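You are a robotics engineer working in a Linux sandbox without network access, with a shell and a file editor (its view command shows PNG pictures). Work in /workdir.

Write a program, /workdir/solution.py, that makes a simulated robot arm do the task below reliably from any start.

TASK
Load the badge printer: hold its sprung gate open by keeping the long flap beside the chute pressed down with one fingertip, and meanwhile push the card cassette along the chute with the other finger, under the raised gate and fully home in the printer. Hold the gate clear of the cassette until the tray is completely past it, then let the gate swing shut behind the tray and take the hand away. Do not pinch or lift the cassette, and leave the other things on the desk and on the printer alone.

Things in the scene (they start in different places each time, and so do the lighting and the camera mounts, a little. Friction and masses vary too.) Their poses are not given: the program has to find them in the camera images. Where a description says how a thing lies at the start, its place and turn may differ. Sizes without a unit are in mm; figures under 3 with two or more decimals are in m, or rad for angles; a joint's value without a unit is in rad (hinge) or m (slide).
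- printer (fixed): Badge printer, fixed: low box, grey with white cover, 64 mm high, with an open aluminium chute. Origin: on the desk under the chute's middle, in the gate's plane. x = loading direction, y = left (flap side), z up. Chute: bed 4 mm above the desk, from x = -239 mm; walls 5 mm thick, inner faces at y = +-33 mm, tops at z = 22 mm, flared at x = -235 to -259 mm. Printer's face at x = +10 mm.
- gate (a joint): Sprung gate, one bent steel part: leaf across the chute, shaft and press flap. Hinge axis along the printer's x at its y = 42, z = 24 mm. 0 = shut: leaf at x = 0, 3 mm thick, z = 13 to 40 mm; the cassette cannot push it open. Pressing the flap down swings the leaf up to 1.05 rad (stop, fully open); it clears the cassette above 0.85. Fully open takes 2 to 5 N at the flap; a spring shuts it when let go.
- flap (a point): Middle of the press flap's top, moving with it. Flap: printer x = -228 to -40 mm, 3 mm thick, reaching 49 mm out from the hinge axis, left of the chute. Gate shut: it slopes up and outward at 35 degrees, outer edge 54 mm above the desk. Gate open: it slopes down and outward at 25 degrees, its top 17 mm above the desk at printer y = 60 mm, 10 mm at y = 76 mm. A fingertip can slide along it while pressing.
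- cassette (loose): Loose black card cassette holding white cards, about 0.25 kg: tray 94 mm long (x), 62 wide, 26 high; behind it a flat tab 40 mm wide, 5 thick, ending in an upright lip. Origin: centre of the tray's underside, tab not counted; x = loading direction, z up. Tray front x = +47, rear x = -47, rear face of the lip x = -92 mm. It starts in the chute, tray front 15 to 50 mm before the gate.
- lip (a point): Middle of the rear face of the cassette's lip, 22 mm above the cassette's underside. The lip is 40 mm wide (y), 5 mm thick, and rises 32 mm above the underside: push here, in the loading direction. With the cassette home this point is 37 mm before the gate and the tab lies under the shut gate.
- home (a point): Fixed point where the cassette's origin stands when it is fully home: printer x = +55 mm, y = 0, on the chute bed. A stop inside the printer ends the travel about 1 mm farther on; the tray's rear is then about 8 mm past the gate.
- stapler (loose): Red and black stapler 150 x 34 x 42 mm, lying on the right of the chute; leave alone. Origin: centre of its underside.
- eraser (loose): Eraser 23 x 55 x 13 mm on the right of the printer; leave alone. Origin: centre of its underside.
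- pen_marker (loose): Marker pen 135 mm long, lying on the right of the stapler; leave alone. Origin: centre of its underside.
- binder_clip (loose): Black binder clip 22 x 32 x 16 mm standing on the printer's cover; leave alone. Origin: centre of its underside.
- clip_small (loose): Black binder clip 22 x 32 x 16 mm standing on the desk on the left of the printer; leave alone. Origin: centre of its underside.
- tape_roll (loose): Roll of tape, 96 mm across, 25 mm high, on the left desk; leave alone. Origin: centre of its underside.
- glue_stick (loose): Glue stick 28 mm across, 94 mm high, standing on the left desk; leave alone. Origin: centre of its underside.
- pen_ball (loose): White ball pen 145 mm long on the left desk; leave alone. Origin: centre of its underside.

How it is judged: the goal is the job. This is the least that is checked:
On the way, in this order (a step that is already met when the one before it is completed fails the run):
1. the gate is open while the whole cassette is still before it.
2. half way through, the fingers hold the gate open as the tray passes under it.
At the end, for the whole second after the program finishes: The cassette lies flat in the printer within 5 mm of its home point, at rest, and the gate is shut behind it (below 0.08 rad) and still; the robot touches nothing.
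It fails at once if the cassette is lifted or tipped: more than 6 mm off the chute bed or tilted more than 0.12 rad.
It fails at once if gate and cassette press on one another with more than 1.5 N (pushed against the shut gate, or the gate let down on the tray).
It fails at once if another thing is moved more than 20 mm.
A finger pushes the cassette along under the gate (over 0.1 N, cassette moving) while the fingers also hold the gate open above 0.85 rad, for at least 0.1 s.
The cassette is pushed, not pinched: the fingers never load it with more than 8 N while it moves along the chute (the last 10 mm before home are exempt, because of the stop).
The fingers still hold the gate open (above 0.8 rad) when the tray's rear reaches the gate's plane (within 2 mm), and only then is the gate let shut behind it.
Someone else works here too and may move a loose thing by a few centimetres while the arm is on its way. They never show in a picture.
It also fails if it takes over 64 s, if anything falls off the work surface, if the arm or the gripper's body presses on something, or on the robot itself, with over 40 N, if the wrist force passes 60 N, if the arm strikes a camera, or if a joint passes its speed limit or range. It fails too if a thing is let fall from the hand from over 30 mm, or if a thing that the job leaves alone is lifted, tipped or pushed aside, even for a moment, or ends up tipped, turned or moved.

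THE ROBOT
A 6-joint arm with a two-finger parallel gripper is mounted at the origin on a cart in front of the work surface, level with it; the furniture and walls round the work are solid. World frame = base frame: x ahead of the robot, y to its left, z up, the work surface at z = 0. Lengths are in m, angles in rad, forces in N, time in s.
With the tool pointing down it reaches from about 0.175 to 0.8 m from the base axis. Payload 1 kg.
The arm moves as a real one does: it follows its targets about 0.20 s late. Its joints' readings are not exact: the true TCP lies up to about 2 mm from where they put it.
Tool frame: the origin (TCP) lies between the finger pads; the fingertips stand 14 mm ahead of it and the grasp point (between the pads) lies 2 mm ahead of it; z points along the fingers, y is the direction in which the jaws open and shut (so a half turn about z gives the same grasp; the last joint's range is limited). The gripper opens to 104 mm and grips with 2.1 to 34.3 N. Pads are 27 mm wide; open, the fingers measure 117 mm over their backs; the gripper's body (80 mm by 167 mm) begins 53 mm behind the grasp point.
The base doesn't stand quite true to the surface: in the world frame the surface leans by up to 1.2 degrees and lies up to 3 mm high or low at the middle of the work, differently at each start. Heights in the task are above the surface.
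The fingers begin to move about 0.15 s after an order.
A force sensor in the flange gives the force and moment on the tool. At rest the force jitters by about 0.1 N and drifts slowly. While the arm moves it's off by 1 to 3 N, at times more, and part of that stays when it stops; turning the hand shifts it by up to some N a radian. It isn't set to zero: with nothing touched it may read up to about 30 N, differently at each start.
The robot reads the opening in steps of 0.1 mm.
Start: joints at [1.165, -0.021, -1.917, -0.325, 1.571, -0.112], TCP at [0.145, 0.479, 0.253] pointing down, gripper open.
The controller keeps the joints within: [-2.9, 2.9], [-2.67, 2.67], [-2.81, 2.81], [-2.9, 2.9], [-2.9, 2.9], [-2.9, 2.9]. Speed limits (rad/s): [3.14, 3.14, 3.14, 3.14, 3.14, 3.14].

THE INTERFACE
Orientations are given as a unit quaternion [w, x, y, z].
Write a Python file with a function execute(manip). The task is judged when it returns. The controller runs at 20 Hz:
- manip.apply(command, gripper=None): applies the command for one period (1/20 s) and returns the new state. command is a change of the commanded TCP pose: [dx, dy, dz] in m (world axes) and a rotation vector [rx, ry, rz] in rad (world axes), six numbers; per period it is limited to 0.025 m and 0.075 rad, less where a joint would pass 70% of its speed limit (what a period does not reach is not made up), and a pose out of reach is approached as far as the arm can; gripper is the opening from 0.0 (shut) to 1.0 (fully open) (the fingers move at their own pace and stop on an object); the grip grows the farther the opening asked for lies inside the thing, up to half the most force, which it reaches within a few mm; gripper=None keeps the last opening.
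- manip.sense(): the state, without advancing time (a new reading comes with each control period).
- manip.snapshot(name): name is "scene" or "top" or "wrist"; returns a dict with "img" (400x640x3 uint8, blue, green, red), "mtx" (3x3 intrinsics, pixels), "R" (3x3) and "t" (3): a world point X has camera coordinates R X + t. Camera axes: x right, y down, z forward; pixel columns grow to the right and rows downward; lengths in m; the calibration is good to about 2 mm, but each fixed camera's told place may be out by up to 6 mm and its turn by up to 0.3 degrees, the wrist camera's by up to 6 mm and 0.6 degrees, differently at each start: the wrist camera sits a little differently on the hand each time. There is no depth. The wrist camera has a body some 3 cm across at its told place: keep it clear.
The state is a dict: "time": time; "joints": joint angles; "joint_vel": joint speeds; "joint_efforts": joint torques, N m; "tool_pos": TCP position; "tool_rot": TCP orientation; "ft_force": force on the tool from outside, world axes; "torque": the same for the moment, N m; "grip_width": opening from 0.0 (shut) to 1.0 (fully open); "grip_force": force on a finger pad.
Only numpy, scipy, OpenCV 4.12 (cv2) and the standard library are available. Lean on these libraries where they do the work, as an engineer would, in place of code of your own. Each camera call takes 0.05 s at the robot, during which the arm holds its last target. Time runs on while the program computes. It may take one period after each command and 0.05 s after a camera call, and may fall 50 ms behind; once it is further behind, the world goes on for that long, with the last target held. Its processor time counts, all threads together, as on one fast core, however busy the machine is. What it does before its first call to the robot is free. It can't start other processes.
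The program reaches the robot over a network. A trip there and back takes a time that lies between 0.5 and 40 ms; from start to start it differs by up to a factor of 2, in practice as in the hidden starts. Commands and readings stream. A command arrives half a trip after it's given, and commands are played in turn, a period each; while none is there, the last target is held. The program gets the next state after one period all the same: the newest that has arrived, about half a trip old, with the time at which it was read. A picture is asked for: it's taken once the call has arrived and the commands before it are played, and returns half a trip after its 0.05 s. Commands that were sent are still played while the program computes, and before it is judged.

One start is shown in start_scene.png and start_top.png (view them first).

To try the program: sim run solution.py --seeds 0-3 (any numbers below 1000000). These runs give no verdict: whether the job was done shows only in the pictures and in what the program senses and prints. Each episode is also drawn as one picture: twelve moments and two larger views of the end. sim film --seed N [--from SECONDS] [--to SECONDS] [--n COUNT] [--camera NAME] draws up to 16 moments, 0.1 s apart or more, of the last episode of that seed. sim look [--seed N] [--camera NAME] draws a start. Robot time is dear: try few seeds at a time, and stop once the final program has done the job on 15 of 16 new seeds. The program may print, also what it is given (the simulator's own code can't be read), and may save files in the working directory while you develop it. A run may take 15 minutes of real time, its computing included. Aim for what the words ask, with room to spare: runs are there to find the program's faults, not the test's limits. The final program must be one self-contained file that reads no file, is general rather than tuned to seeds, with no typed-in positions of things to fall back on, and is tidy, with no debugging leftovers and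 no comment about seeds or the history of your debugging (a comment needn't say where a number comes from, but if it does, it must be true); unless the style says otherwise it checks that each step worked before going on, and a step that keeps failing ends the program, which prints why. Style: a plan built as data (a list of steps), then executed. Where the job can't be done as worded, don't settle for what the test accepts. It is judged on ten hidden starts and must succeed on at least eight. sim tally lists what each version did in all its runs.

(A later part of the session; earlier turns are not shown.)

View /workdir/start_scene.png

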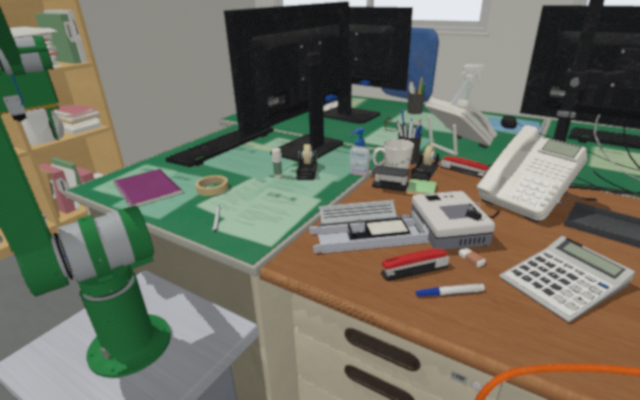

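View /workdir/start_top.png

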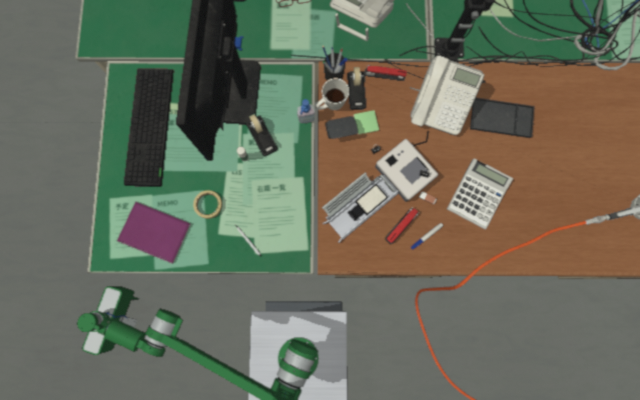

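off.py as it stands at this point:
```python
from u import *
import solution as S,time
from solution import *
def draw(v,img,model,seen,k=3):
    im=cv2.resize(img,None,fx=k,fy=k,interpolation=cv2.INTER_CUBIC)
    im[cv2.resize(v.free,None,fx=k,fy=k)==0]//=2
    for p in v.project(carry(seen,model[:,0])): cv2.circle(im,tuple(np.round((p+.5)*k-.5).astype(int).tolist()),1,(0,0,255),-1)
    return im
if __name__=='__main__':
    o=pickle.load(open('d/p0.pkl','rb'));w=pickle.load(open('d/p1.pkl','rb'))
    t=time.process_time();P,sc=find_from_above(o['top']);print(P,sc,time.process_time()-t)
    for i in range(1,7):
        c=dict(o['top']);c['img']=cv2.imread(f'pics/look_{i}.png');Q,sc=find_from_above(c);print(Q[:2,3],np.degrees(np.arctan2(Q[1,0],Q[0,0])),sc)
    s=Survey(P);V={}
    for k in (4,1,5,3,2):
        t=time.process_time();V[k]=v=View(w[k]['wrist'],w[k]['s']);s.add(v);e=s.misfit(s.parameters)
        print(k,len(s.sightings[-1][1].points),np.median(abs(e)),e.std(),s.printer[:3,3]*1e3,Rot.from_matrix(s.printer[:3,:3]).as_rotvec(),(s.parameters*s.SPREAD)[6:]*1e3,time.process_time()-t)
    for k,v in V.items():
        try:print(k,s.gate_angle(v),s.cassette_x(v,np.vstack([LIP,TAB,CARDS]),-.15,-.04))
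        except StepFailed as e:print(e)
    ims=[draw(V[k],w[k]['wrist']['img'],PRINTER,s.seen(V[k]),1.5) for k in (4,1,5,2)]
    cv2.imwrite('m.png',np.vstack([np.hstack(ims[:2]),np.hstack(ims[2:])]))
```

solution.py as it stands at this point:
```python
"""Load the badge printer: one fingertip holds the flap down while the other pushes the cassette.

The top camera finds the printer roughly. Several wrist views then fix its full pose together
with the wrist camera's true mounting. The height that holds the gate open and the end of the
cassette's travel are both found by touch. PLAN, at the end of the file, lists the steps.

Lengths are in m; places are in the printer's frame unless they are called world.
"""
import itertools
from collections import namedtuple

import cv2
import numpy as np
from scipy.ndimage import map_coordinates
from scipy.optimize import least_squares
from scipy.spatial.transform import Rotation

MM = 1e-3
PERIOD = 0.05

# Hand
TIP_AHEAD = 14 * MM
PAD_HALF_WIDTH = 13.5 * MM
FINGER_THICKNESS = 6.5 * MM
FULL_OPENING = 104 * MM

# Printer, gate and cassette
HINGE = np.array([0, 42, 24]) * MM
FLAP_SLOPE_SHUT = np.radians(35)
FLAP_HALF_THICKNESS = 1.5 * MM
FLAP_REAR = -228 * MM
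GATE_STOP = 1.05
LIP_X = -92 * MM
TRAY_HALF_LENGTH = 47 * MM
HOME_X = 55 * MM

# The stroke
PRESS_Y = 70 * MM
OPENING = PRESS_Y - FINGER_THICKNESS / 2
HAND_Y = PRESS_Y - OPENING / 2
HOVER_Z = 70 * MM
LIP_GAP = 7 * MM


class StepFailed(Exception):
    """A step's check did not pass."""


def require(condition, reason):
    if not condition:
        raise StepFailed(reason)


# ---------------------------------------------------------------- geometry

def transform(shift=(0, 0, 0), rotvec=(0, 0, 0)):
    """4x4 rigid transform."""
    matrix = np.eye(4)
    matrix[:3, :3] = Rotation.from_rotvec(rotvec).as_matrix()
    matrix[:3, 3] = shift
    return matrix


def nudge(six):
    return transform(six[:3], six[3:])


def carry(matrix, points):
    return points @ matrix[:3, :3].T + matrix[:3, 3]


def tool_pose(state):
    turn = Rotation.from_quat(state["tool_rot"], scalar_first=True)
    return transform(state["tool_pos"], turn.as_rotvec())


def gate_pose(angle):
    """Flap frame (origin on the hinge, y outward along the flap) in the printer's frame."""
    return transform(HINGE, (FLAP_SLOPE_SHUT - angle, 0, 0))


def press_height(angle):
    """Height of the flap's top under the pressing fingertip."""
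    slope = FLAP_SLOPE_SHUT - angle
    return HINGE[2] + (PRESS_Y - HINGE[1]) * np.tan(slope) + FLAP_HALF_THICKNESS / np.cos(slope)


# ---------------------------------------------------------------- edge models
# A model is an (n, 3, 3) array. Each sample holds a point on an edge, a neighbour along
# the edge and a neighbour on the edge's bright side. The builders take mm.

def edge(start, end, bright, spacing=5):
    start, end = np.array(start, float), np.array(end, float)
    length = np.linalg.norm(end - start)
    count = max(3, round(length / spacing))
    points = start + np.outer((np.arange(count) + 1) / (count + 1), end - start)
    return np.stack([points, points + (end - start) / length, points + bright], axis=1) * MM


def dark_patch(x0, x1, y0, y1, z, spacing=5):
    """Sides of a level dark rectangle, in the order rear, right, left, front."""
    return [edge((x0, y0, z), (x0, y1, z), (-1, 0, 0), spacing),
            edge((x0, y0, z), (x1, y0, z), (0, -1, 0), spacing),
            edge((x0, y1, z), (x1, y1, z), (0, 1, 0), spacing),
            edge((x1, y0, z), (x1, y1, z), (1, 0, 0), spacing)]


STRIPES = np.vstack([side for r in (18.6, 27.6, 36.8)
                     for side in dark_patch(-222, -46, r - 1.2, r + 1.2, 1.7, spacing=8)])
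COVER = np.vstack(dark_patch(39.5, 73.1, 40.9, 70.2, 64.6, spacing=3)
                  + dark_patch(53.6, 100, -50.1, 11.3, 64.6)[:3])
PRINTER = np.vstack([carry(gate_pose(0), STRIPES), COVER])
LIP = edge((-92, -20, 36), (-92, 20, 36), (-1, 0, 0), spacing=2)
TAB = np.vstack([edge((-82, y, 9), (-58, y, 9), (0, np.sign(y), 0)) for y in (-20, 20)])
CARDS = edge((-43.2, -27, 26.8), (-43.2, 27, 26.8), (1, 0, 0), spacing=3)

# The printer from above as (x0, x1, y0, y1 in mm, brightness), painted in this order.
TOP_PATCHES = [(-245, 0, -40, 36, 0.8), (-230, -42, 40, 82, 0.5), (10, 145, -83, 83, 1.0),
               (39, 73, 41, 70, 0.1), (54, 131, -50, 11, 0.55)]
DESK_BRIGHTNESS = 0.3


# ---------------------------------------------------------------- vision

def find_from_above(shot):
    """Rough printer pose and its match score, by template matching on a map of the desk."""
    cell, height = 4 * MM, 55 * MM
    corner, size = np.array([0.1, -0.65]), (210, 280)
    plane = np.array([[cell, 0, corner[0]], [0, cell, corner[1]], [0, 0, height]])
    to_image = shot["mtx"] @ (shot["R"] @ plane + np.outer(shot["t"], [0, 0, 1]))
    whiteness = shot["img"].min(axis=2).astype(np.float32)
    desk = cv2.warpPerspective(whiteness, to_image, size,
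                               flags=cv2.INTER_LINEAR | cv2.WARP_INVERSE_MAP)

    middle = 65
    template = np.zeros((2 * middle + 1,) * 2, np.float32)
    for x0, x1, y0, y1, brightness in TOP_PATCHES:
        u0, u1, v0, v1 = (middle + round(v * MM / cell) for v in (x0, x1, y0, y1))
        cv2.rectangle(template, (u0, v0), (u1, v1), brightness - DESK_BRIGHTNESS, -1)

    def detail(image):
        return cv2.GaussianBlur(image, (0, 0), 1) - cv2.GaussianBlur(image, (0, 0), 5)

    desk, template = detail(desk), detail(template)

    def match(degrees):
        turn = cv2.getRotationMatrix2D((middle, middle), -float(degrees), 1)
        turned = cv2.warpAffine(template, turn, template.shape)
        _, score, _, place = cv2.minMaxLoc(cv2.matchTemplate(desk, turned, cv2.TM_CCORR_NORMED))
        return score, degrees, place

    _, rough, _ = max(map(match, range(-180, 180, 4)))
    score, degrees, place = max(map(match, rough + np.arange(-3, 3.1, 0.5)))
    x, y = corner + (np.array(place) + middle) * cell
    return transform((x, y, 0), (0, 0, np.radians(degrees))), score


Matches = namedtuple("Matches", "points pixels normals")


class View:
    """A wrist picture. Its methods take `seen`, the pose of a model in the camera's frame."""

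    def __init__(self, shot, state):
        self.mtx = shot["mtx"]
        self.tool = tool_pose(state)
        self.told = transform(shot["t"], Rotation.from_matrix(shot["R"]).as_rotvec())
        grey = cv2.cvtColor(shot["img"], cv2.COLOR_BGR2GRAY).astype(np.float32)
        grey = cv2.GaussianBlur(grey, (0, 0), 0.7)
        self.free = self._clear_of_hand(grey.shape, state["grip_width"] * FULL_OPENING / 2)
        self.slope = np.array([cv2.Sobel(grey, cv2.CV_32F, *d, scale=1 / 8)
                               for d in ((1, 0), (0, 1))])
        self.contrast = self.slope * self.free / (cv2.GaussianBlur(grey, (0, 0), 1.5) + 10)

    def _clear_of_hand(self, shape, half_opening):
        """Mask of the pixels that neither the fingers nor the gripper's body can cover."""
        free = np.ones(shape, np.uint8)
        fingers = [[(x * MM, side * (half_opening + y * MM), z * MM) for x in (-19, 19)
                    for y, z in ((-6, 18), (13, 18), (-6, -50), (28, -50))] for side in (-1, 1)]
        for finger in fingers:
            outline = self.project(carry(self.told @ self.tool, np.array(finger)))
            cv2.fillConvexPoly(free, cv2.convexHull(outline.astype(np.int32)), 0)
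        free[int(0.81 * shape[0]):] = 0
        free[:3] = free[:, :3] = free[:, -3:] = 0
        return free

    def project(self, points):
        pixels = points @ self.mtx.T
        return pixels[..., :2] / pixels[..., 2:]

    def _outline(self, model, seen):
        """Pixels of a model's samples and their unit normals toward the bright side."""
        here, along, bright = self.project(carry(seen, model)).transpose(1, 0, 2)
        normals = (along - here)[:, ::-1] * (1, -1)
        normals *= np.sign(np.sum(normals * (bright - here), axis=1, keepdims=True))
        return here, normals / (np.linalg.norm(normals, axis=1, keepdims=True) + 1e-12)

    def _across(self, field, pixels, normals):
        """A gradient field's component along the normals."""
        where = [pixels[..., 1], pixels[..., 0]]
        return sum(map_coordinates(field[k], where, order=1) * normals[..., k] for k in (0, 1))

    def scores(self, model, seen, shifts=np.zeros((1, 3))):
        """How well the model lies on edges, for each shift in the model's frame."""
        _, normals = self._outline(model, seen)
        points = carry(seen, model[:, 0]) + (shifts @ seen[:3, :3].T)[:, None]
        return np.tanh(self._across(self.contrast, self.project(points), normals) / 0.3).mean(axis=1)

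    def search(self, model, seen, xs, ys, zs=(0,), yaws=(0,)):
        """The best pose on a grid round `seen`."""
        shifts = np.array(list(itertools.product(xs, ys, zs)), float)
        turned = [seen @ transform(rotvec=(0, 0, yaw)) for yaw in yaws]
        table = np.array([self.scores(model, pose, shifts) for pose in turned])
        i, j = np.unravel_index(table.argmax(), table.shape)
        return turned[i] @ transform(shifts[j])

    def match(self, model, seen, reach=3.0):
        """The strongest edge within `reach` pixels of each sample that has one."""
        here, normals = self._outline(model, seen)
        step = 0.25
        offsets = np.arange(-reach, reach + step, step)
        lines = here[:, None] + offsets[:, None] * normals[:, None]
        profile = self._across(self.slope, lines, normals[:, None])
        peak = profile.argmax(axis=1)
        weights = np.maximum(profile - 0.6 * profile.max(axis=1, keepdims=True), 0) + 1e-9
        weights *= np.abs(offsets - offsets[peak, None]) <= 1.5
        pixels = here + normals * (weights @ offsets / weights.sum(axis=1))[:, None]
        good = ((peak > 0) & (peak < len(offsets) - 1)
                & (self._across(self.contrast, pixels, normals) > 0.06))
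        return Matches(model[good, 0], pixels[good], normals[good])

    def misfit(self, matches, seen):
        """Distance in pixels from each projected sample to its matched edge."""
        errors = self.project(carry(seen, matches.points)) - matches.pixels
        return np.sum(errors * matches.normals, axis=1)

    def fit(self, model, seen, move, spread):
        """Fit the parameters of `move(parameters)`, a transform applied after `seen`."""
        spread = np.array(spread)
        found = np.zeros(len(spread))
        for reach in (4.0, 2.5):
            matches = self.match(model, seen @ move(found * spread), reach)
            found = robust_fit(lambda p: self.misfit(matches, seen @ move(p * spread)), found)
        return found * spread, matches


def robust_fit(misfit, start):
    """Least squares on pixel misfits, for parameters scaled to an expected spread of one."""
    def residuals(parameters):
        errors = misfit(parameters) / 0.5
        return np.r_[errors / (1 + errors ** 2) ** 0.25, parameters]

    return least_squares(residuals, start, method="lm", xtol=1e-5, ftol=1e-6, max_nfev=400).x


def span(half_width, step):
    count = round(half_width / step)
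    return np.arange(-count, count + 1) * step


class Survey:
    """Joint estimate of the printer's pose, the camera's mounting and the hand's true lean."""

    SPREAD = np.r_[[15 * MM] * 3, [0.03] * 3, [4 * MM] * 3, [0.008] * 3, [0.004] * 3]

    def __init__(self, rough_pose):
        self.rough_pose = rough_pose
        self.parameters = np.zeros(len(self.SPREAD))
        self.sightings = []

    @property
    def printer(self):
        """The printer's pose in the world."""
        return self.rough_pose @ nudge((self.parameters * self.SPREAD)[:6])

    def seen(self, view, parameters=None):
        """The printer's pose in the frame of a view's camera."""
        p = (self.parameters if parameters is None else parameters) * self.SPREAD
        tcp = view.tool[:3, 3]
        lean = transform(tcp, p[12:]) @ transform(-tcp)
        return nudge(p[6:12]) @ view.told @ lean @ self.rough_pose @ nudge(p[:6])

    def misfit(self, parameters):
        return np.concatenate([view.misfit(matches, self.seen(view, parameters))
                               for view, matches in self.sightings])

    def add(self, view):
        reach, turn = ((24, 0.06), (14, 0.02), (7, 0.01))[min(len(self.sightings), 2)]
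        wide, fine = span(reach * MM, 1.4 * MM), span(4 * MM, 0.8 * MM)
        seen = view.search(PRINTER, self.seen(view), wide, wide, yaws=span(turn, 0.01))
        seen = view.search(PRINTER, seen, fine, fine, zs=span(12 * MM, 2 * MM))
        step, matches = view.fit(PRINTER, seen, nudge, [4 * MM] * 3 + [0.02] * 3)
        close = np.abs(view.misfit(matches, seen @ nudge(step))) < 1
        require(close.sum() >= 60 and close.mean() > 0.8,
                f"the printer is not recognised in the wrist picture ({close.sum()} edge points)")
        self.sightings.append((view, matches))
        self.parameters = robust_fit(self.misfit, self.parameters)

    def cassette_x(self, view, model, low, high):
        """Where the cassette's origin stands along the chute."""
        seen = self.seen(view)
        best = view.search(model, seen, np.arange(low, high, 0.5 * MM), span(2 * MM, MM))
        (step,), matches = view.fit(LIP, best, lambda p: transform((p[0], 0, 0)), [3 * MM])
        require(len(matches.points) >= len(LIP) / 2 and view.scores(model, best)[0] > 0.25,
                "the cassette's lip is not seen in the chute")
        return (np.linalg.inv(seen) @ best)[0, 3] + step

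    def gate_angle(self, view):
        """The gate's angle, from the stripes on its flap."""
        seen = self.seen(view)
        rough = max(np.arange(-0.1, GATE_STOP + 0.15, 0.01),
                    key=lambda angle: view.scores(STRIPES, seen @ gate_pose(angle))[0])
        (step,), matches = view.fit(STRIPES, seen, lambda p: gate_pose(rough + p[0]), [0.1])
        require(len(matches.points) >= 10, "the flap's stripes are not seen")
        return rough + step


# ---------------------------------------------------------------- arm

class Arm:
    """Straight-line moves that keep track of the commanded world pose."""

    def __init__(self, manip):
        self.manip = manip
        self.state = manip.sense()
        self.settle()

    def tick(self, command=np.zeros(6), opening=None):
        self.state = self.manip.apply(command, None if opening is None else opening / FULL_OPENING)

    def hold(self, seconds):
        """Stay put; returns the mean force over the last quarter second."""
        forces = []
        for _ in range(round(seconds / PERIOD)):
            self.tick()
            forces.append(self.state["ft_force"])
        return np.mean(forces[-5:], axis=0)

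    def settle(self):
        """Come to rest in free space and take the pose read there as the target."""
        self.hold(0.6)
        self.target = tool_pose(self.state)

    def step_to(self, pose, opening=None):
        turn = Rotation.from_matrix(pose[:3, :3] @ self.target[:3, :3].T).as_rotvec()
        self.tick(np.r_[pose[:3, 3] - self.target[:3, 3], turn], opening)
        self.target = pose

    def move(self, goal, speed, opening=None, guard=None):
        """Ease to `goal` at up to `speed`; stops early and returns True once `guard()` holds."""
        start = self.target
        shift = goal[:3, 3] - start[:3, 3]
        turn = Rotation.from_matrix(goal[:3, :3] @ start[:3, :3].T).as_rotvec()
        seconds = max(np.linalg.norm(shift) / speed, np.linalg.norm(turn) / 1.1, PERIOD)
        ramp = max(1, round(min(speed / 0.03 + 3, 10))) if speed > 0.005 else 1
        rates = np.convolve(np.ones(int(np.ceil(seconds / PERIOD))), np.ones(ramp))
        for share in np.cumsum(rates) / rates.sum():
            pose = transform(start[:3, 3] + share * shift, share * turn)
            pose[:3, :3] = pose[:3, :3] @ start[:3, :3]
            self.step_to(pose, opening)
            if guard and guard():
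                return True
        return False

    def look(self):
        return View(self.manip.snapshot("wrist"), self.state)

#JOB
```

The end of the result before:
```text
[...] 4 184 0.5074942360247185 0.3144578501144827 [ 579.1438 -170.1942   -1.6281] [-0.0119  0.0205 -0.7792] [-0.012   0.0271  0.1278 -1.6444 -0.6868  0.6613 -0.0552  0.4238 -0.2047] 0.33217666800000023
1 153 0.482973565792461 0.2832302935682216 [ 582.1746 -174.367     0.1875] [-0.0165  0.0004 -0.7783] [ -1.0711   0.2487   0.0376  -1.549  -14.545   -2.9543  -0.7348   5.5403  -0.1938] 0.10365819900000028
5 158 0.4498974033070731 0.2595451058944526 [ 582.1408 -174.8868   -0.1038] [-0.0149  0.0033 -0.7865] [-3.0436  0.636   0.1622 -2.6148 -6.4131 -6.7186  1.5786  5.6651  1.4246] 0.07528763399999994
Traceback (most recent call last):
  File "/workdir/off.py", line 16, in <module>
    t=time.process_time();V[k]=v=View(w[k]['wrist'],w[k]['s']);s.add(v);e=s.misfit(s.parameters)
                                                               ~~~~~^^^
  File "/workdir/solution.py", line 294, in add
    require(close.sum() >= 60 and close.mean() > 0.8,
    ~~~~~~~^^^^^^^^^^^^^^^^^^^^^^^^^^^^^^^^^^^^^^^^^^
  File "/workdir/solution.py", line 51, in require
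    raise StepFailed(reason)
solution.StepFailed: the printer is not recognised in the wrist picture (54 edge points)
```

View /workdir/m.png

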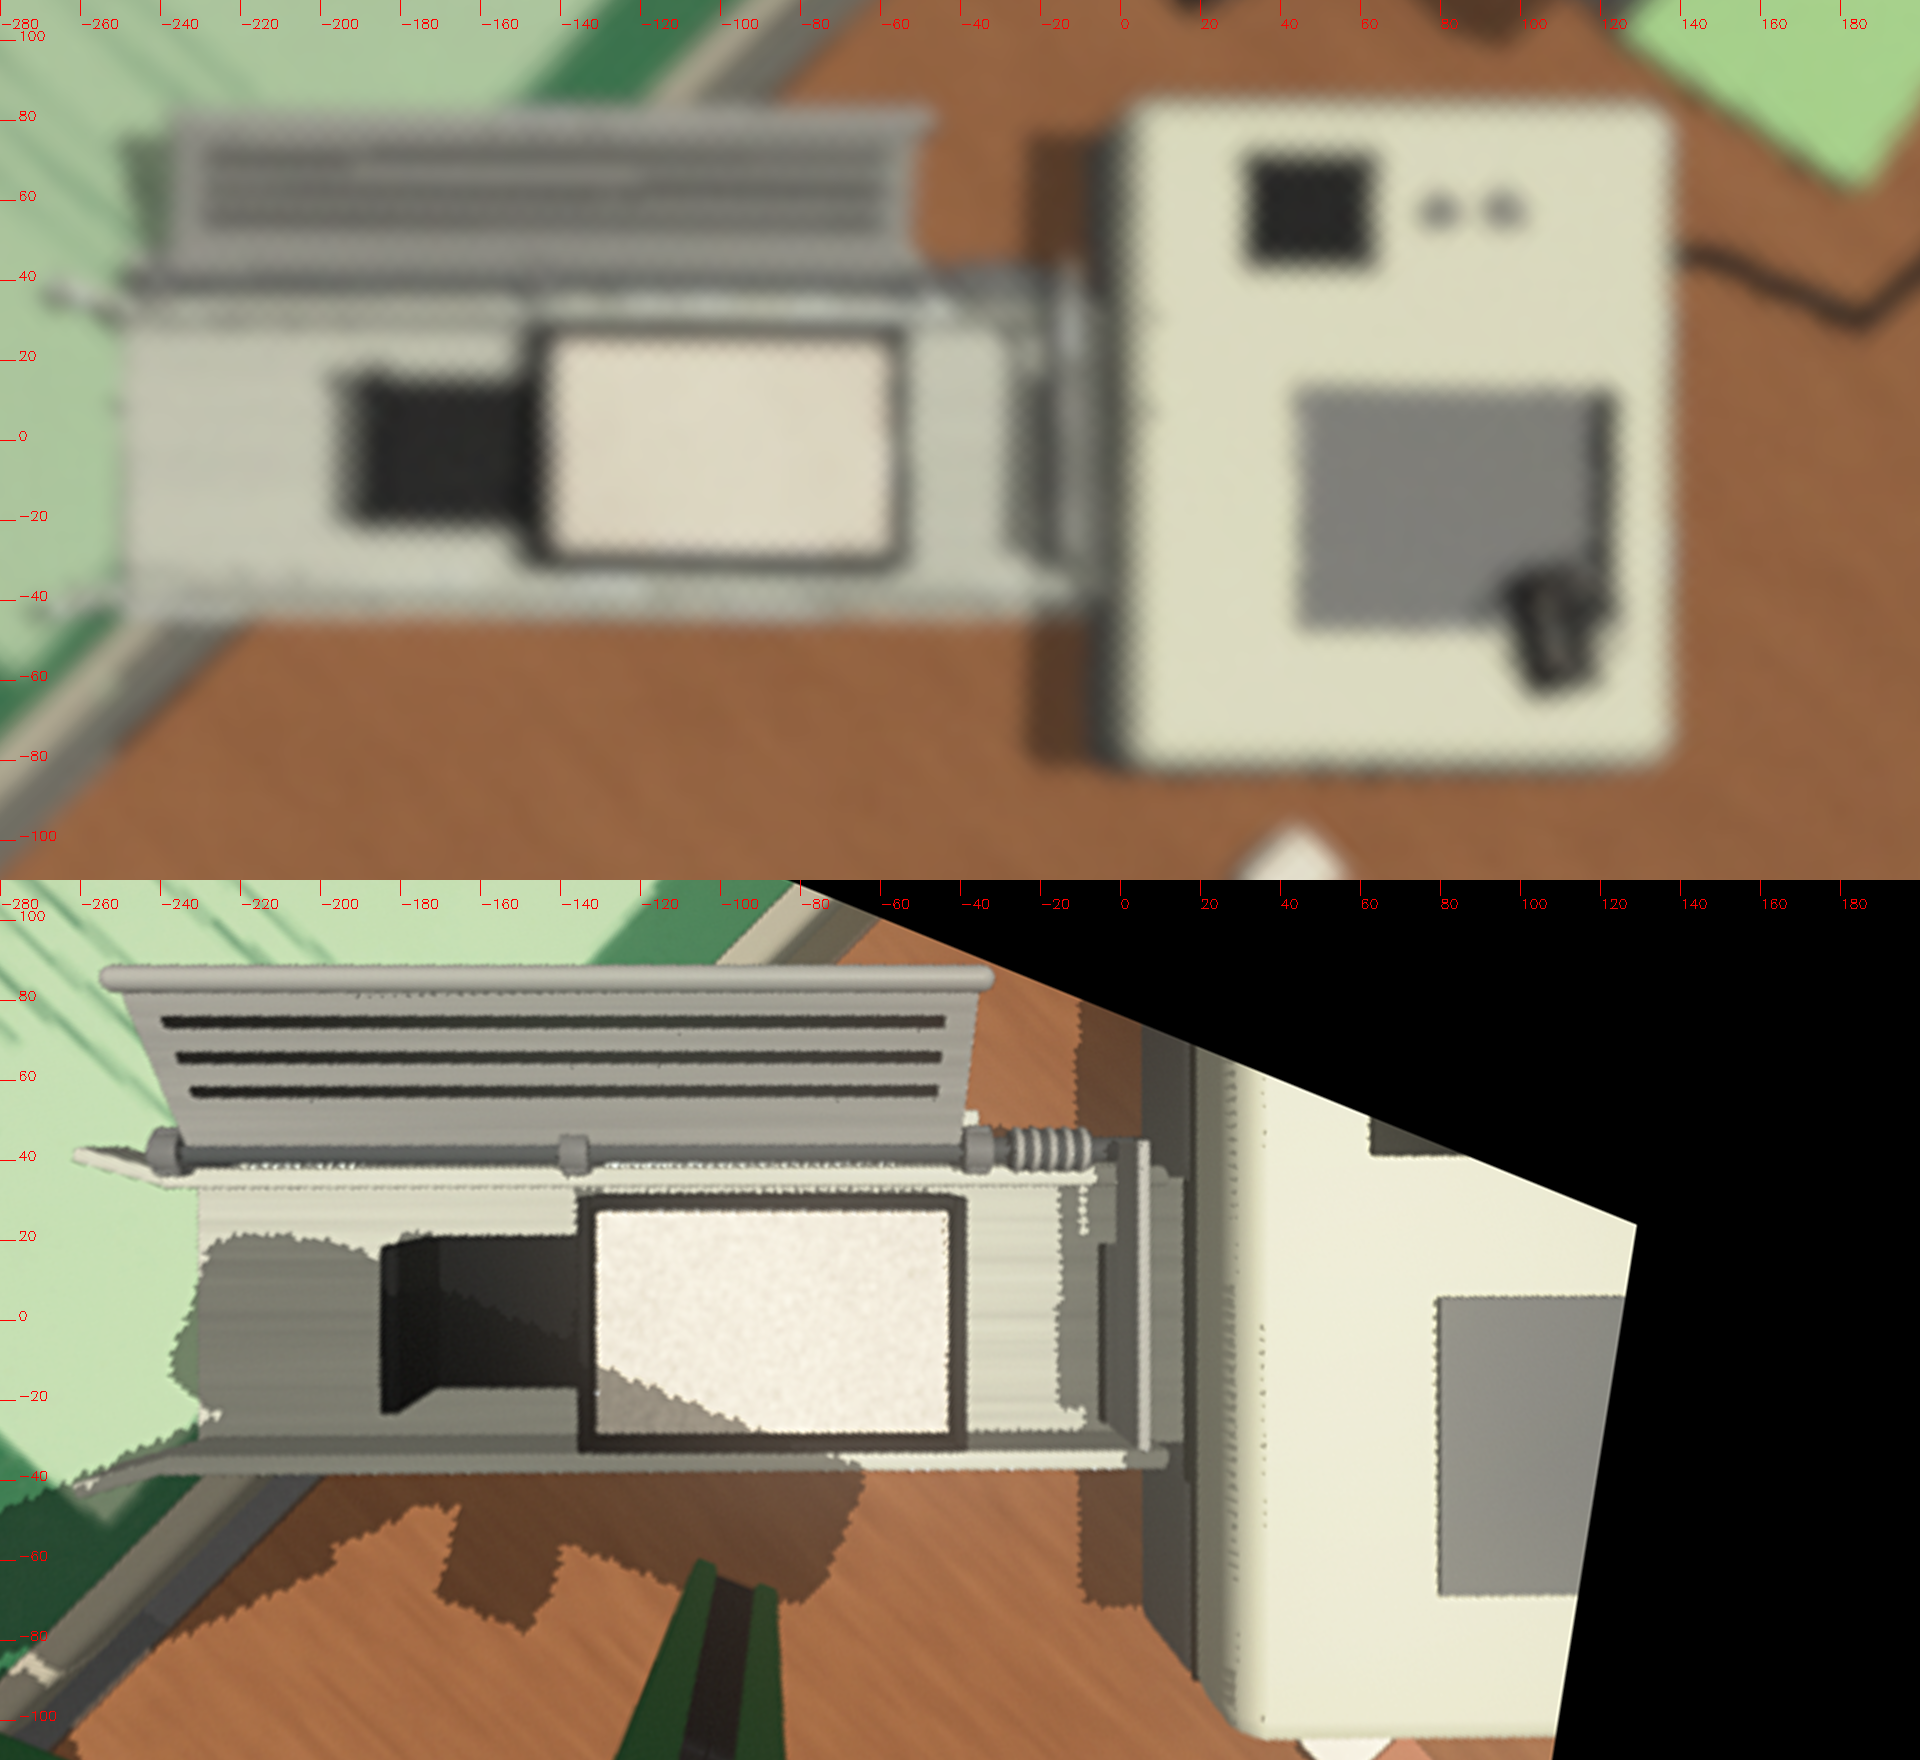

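```bash
cd /workdir; sed -i 's/close.sum() >= 60/close.sum() >= 35/' solution.py; cat > cal.py <<'E'
from off import *
import sys
M=dict(r0=18.6,r1=27.6,r2=36.8,w=1.2,h=88,dx0=39.5,dx1=73.1,dy0=40.9,dy1=70.2,dz=64.6,px=53.6,py0=-50.1,py1=11.3,pz=64.6,ang=0)
K=list(M)
def build(m):
    def dp(x0,x1,y0,y1,z,ns):
        E=lambda a,b,br,n:edge(a,b,br,np.linalg.norm(np.subtract(a,b))/n)
        return [E((x0,y0,z),(x0,y1,z),(-1,0,0),ns[0]),E((x0,y0,z),(x1,y0,z),(0,-1,0),ns[1]),E((x0,y1,z),(x1,y1,z),(0,1,0),ns[1]),E((x1,y0,z),(x1,y1,z),(1,0,0),ns[0])]
    st=np.vstack([s for i in range(3) for s in dp(-134-m['h'],-134+m['h'],m[f'r{i}']-m['w'],m[f'r{i}']+m['w'],1.7,(3,22))])
    return np.vstack([carry(gate_pose(m['ang']/100),st)]+dp(m['dx0'],m['dx1'],m['dy0'],m['dy1'],m['dz'],(10,11))+dp(m['px'],100,m['py0'],m['py1'],m['pz'],(12,9))[:3])
def calib(surveys):
    x=np.r_[list(M.values()),np.concatenate([s.parameters for s in surveys])];n=len(K)
    for it in range(2):
        mod=build(dict(zip(K,x)));D=[]
        for j,s in enumerate(surveys):
            for v,_ in s.sightings:
                mt=v.match(mod,s.seen(v,x[n+15*j:n+15*j+15]),2.5);idx=[np.argmin(np.abs(mod[:,0]-p).sum(1)) for p in mt.points];D.append((j,v,mt,idx))
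        def res(x):
            mod=build(dict(zip(K,x)))
            e=np.concatenate([v.misfit(mt._replace(points=mod[idx,0]),surveys[j].seen(v,x[n+15*j:n+15*j+15])) for j,v,mt,idx in D])/.5
            m=dict(zip(K,x))
            return np.r_[e/(1+e*e)**.25,x[n:],(m['dz']-64.6)/.3,m['ang']/.1,(m['r1']-27.6)/.3,(m['pz']-m['dz'])/.3]
        r=least_squares(res,x,method='lm');x=r.x
        print({k:round(float(v),2) for k,v in zip(K,x)},np.median(abs(r.fun))*.5)
    for j,s in enumerate(surveys):print(x[n+15*j:n+15*j+15]*s.SPREAD*1e3)
if __name__=='__main__':
    o=pickle.load(open('d/p0.pkl','rb'));w=pickle.load(open('d/p1.pkl','rb'))
    s=Survey(find_from_above(o['top'])[0])
    for k in (4,1,5,3,2,0): s.add(View(w[k]['wrist'],w[k]['s']))
    calib([s])
E
python3 cal.py; python3 off.py | tail -11
```

View /workdir/m.png

```text
{'r0': 18.6, 'r1': 27.59, 'r2': 36.59, 'w': 1.58, 'h': 87.03, 'dx0': 37.98, 'dx1': 72.03, 'dy0': 40.59, 'dy1': 70.39, 'dz': 64.61, 'px': 51.69, 'py0': -50.56, 'py1': 11.6, 'pz': 64.52, 'ang': 0.0} 0.07623119291186237
{'r0': 18.61, 'r1': 27.59, 'r2': 36.59, 'w': 1.58, 'h': 86.99, 'dx0': 37.93, 'dx1': 71.99, 'dy0': 40.58, 'dy1': 70.38, 'dz': 64.61, 'px': 51.61, 'py0': -50.55, 'py1': 11.58, 'pz': 64.49, 'ang': 0.0} 0.07482814293488886
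[  5.1585  -2.1755   0.6705 -14.9739  13.4623 -15.9824  -4.0631   0.3763   0.415   -2.9539  -2.4298  -5.3842   0.3728   2.0794   1.4218]
[ 0.548 -0.266] -49.00000000000001 0.5930619835853577
4 184 0.5074942360247185 0.3144578501144827 [ 579.1438 -170.1942   -1.6281] [-0.0119  0.0205 -0.7792] [-0.012   0.0271  0.1278 -1.6444 -0.6868  0.6613 -0.0552  0.4238 -0.2047] 0.3189589719999999
1 153 0.482973565792461 0.2832302935682216 [ 582.1746 -174.367     0.1875] [-0.0165  0.0004 -0.7783] [ -1.0711   0.2487   0.0376  -1.549  -14.545   -2.9543  -0.7348   5.5403  -0.1938] 0.09841549100000035
5 158 0.4498974033070731 0.2595451058944526 [ 582.1408 -174.8868   -0.1038] [-0.0149  0.0033 -0.7865] [-3.0436  0.636   0.1622 -2.6148 -6.4131 -6.7186  1.5786  5.6651  1.4246] 0.07205137000000006
3 54 0.46032096327826344 0.26014748147479805 [ 582.1414 -174.7564   -0.1365] [-0.0141  0.0037 -0.7862] [-3.1667  0.6702  0.1629 -2.4133 -6.0105 -6.2985  0.7997  5.7064  1.3606] 0.06806416399999993
2 102 0.5012900946123215 0.24845820291079637 [ 582.1028 -174.713    -0.1529] [-0.0144  0.0044 -0.7861] [-3.1814  0.661   0.1444 -2.4668 -5.9958 -6.2125  0.3235  5.7426  1.3426] 0.06457798799999992
4 0.0010138655939685357 -0.08532999073123278
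the cassette's lip is not seen in the chute
5 0.0022920516518262295 -0.08575496082836914
3 0.008593812808574124 -0.08639306842575915
2 0.004172578867452464 -0.08536419558572893
```

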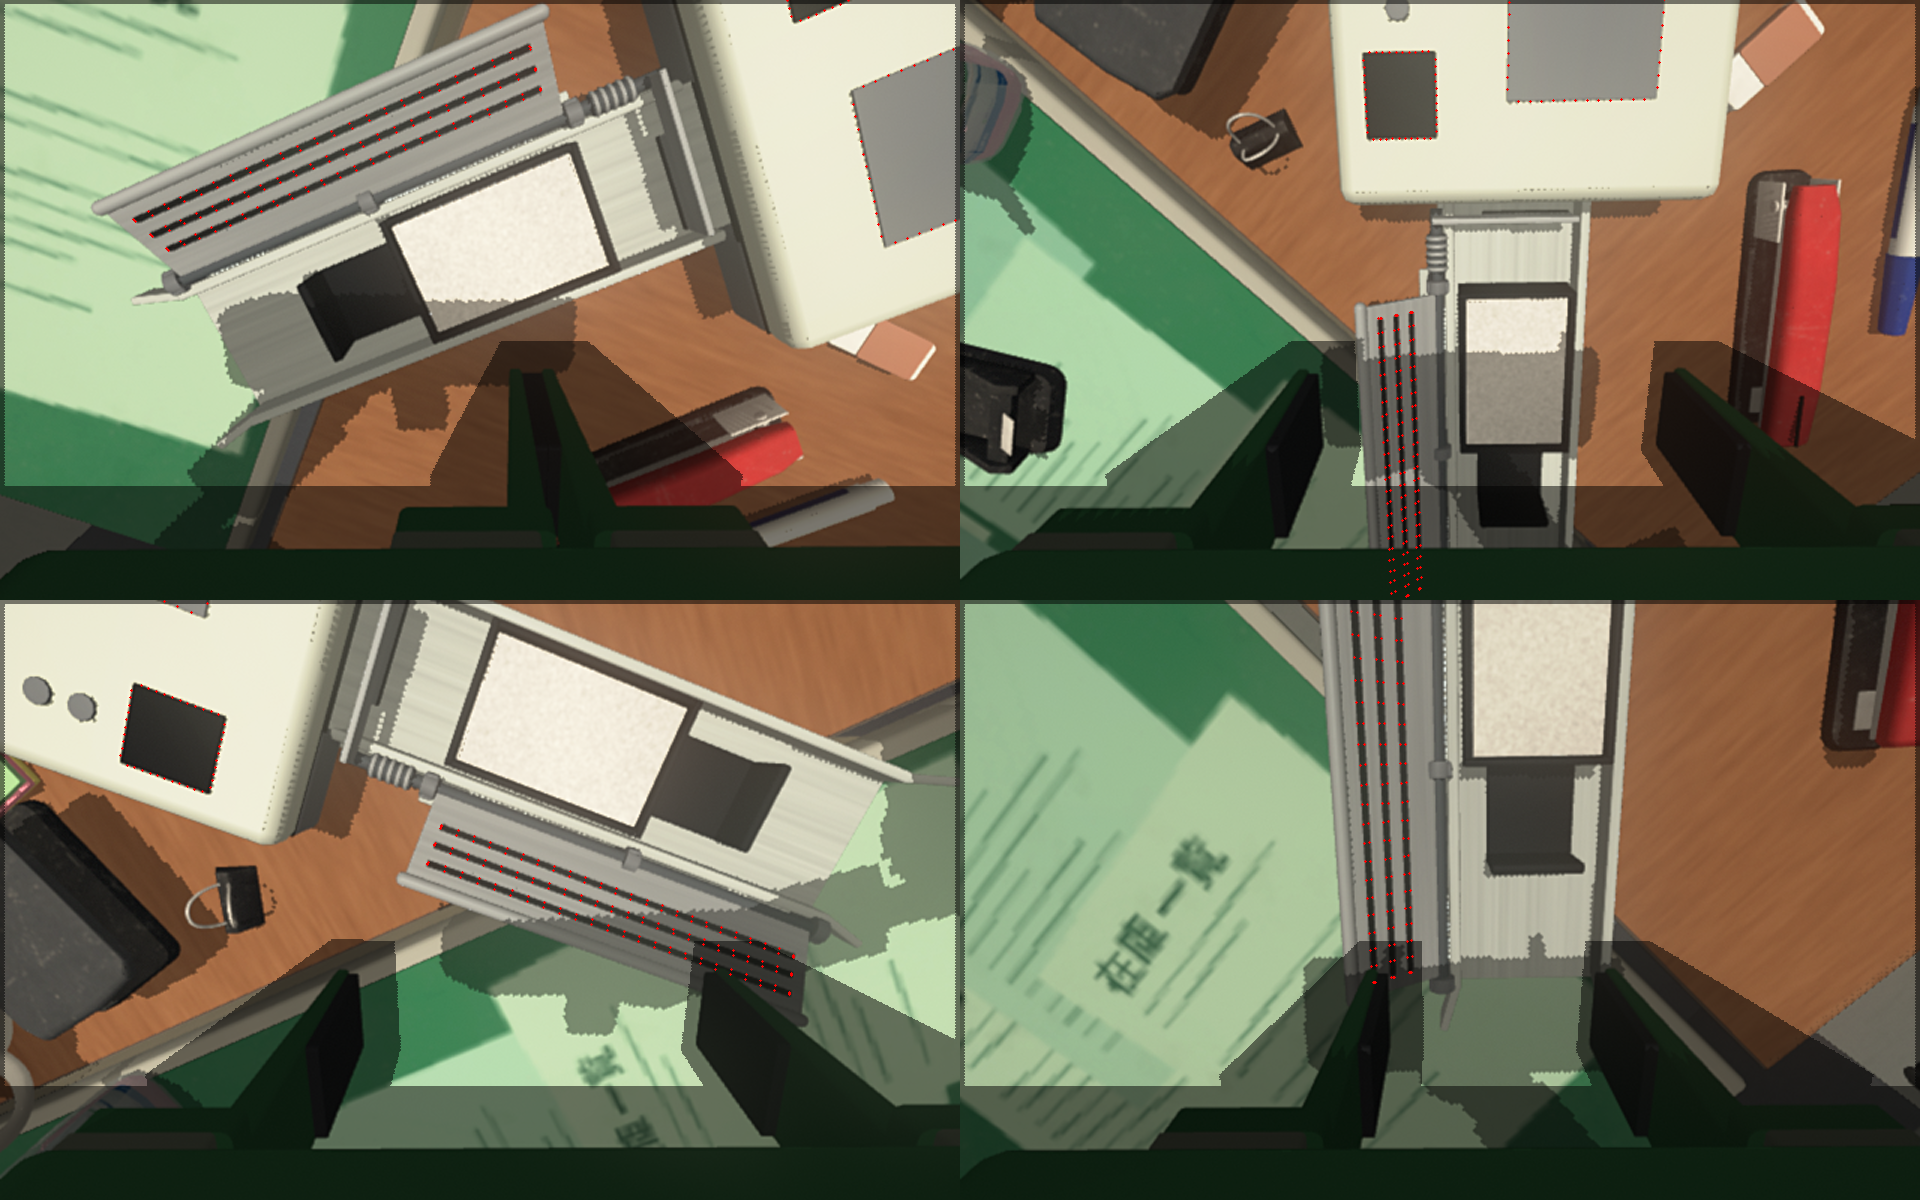

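```bash
cd /workdir; python3 - <<'E'
s=open('solution.py').read()
s=s.replace("dark_patch(-222, -46, r - 1.2, r + 1.2, 1.7, spacing=8)","dark_patch(-221, -47, r - 1.55, r + 1.55, 1.7, spacing=6)").replace("(18.6, 27.6, 36.8)","(18.6, 27.6, 36.6)")
s=s.replace("dark_patch(39.5, 73.1, 40.9, 70.2,","dark_patch(38, 72, 40.6, 70.4,").replace("dark_patch(53.6, 100, -50.1, 11.3,","dark_patch(51.6, 100, -50.6, 11.6,")
s=s.replace("#JOB\n",'''
# ---------------------------------------------------------------- the job

def finger_x(cassette_x):
    """The hand's x when its pushing finger touches the lip."""
    return cassette_x + LIP_X - PAD_HALF_WIDTH


class Job:
    """What is known so far, and the actions that the plan's steps call."""

    def __init__(self, manip):
        self.arm = Arm(manip)
        self.survey = None
        self.cassette = None
        self.free_force = None

    def pose(self, x, y, z, yaw=0, pitch=0):
        """World pose of the hand with its fingertips' midpoint at a place; angles in degrees."""
        turn = Rotation.from_euler("ZYX", (yaw, -pitch, 180), degrees=True).as_rotvec()
        return self.survey.printer @ transform((x, y, z), turn) @ transform((0, 0, -TIP_AHEAD))

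    def tips(self, tool):
        """The fingertips' midpoint for a world pose of the hand."""
        return carry(np.linalg.inv(self.survey.printer) @ tool, np.array([0, 0, TIP_AHEAD]))

    def slide(self, speed, x=None, z=None, guard=None):
        """Move along the chute or up and down, keeping the other coordinates."""
        now = self.tips(self.arm.target)
        shift = (0 if x is None else x - now[0], 0, 0 if z is None else z - now[2])
        goal = transform(self.survey.printer[:3, :3] @ shift) @ self.arm.target
        return self.arm.move(goal, speed, guard=guard)

    def load(self, force=None):
        """Contact force on the hand, along the printer's axes."""
        force = self.arm.state["ft_force"] if force is None else force
        return self.survey.printer[:3, :3].T @ (force - self.free_force)

    def find_printer(self):
        pose, score = find_from_above(self.arm.manip.snapshot("top"))
        require(score > 0.4, f"no printer in the top picture (match {score:.2f})")
        self.survey = Survey(pose)

    def travel(self, x, y, z, yaw=0, pitch=0, opening=None):
        self.arm.move(self.pose(x, y, z, yaw, pitch), 0.3, opening)

    def survey_from(self, *place):
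        self.travel(*place)
        self.arm.settle()
        self.survey.add(self.arm.look())

    def check_survey(self):
        error = np.median(np.abs(self.survey.misfit(self.survey.parameters)))
        lean = np.arccos(self.survey.printer[2, 2])
        require(error < 0.4 and lean < 0.05,
                f"the views disagree ({error:.2f} pixels, lean {lean:.3f} rad)")

    def see_cassette(self):
        return self.survey.cassette_x(self.arm.look(), np.vstack([LIP, TAB, CARDS]),
                                      -150 * MM, -45 * MM)

    def find_cassette(self):
        self.cassette = self.see_cassette()

    def hover(self):
        x = finger_x(self.cassette) - LIP_GAP
        self.arm.move(self.pose(x, HAND_Y, HOVER_Z), 0.1, OPENING)
        self.arm.settle()
        self.free_force = self.arm.hold(0.25)
        before, self.cassette = self.cassette, self.see_cassette()
        require(abs(self.cassette - before) < 2 * MM, "the cassette has moved")

    def open_gate(self):
        stop_z = press_height(GATE_STOP)
        blocked = self.slide(0.025, z=stop_z + 6 * MM, guard=lambda: self.load()[2] > 10)
        spring = self.load(self.arm.hold(0.5))[2]
        require(not blocked, "the fingers met something on the way down")
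        found = self.slide(0.003, z=stop_z - 6 * MM, guard=lambda: self.load()[2] > spring + 4)
        require(found, "the gate's stop was not felt")
        z = self.tips(tool_pose(self.arm.state))[2]
        self.arm.hold(0.5)
        print("stop", z - stop_z, self.survey.gate_angle(self.arm.look()))
        self.slide(0.01, z=z + 1.5 * MM)
        self.arm.hold(0.5)

    def check_gate_open(self):
        angle = self.survey.gate_angle(self.arm.look())
        print("gate", angle)
        require(angle > 0.9, f"the gate is open by only {angle:.2f} rad")

    def push_to(self, cassette_x):
        jammed = self.slide(0.025, x=finger_x(cassette_x), guard=lambda: -self.load()[0] > 12)
        self.arm.hold(0.4)
        require(not jammed, "the cassette is jammed")

    def seat(self):
        self.slide(0.004, x=finger_x(HOME_X - 4 * MM))
        drag = -self.load()[0]
        found = self.slide(0.003, x=finger_x(HOME_X + 5 * MM),
                           guard=lambda: -self.load()[0] > drag + 3)
        self.arm.hold(0.3)
        print("seat", found, self.tips(tool_pose(self.arm.state))[0] - finger_x(HOME_X))

    def release(self):
        self.slide(0.01, x=self.tips(self.arm.target)[0] - 5 * MM)
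        self.slide(0.025, z=HOVER_Z)

    def check_loaded(self):
        self.arm.hold(0.5)
        view = self.arm.look()
        angle = self.survey.gate_angle(view)
        x = self.survey.cassette_x(view, np.vstack([LIP, TAB]), 20 * MM, 65 * MM)
        print("end", angle, x)


Step = namedtuple("Step", "name action arguments", defaults=((),))

PLAN = [
    Step("find the printer", Job.find_printer),
    Step("come over the chute", Job.travel, (-0.10, -0.03, 0.23, 80)),
    Step("survey from the right", Job.survey_from, (-0.08, -0.03, 0.14, 80)),
    Step("survey the front", Job.survey_from, (-0.02, 0.03, 0.12)),
    Step("survey from the left", Job.survey_from, (-0.07, 0.09, 0.14, -80)),
    Step("survey aslant", Job.survey_from, (-0.09, 0.03, 0.16, 0, 22)),
    Step("survey the rear", Job.survey_from, (-0.21, HAND_Y, 0.10)),
    Step("check the survey", Job.check_survey),
    Step("find the cassette", Job.find_cassette),
    Step("hover behind the lip", Job.hover),
    Step("press the gate open", Job.open_gate),
    Step("check the gate is open", Job.check_gate_open),
    Step("push the tray under the gate", Job.push_to, (-0.02,)),
    Step("check the gate is still open", Job.check_gate_open),
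    Step("push the tray through", Job.push_to, (HOME_X - 7 * MM,)),
    Step("seat the cassette", Job.seat),
    Step("let the gate shut", Job.release),
    Step("take the hand away", Job.travel, (-0.11, 0.03, 0.11, 0, 0, FULL_OPENING)),
    Step("check the result", Job.check_loaded),
]


def execute(manip):
    job = Job(manip)
    for step in PLAN:
        try:
            step.action(job, *step.arguments)
        except StepFailed as failure:
            print(f"Stopped at '{step.name}': {failure}")
            return
''')
open('solution.py','w').write(s)
E
cat > harness.txt <<'E'

import pickle as _pk, os as _os
_exec=execute
class _Rec:
    def __init__(s,m): s.m=m; s.log=[]; s.shots=[]; s.marks=[]; s.last=None
    def sense(s): s.last=s.m.sense(); return s.last
    def apply(s,c,g=None):
        s.last=s.m.apply(c,g); s.log.append((np.array(c),s.last)); return s.last
    def snapshot(s,n):
        c=s.m.snapshot(n); s.shots.append((n,c,s.last)); return c
def execute(m):
    r=_Rec(m); J=[]
    def wrap(st):
        def f(job,*a):
            J[:]=[job]; r.marks.append((st.name,len(r.log),len(r.shots)))
            try: st.action(job,*a)
            except StepFailed as e: print('FAIL',st.name,e); raise
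        return st._replace(action=f)
    PLAN[:]=[wrap(s) for s in PLAN]
    try: _exec(r)
    finally:
        j=J[0]; np.set_printoptions(precision=1,suppress=True,linewidth=200)
        p=j.survey.parameters*j.survey.SPREAD*1e3
        name='%d_%d'%tuple(np.round(abs(j.survey.rough_pose[:2,3])*1e3))+'_%d'%round(abs(r.log[0][1]['ft_force'][0])*10)
        print(name,'par',p,'cas',j.cassette,'med %.3f'%np.median(abs(j.survey.misfit(j.survey.parameters))))
        _pk.dump(dict(log=r.log,shots=r.shots,marks=r.marks,P=j.survey.printer,rough=j.survey.rough_pose,par=j.survey.parameters,free=j.free_force),open(f'd/r_{name}.pkl','wb'))
E
cat > go.sh <<'E'
cat solution.py harness.txt > dev.py; sim run dev.py --seeds $1
E
sh go.sh 2
```

```text
seed 2: ran (38.44 s, 0.66 s of it while the program computed)
  peaks (forces smoothed over 0.04 s; joint_speed as a share of its limit): {'wrist_N': 8.76, 'joint_speed': 0.37}
  printed:
    stop -0.0012436622226041326 1.0369951238844861
    gate 0.9849112588871398
    gate 1.0014763741457138
    seat True 0.000716236371523217
    end -0.0002820525593417573 0.05512037294734876
    548_250_3 par [-3.9 -5.  -2.1  4.9 12.4 -6.3  0.   2.5  1.9 -0.4  3.9 -0.2  3.   1.6 -2.3] cas -0.07813638382523362 med 0.085
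seed 2 drawn, picture: /workdir/pics/film_3_2.png
1 run
```

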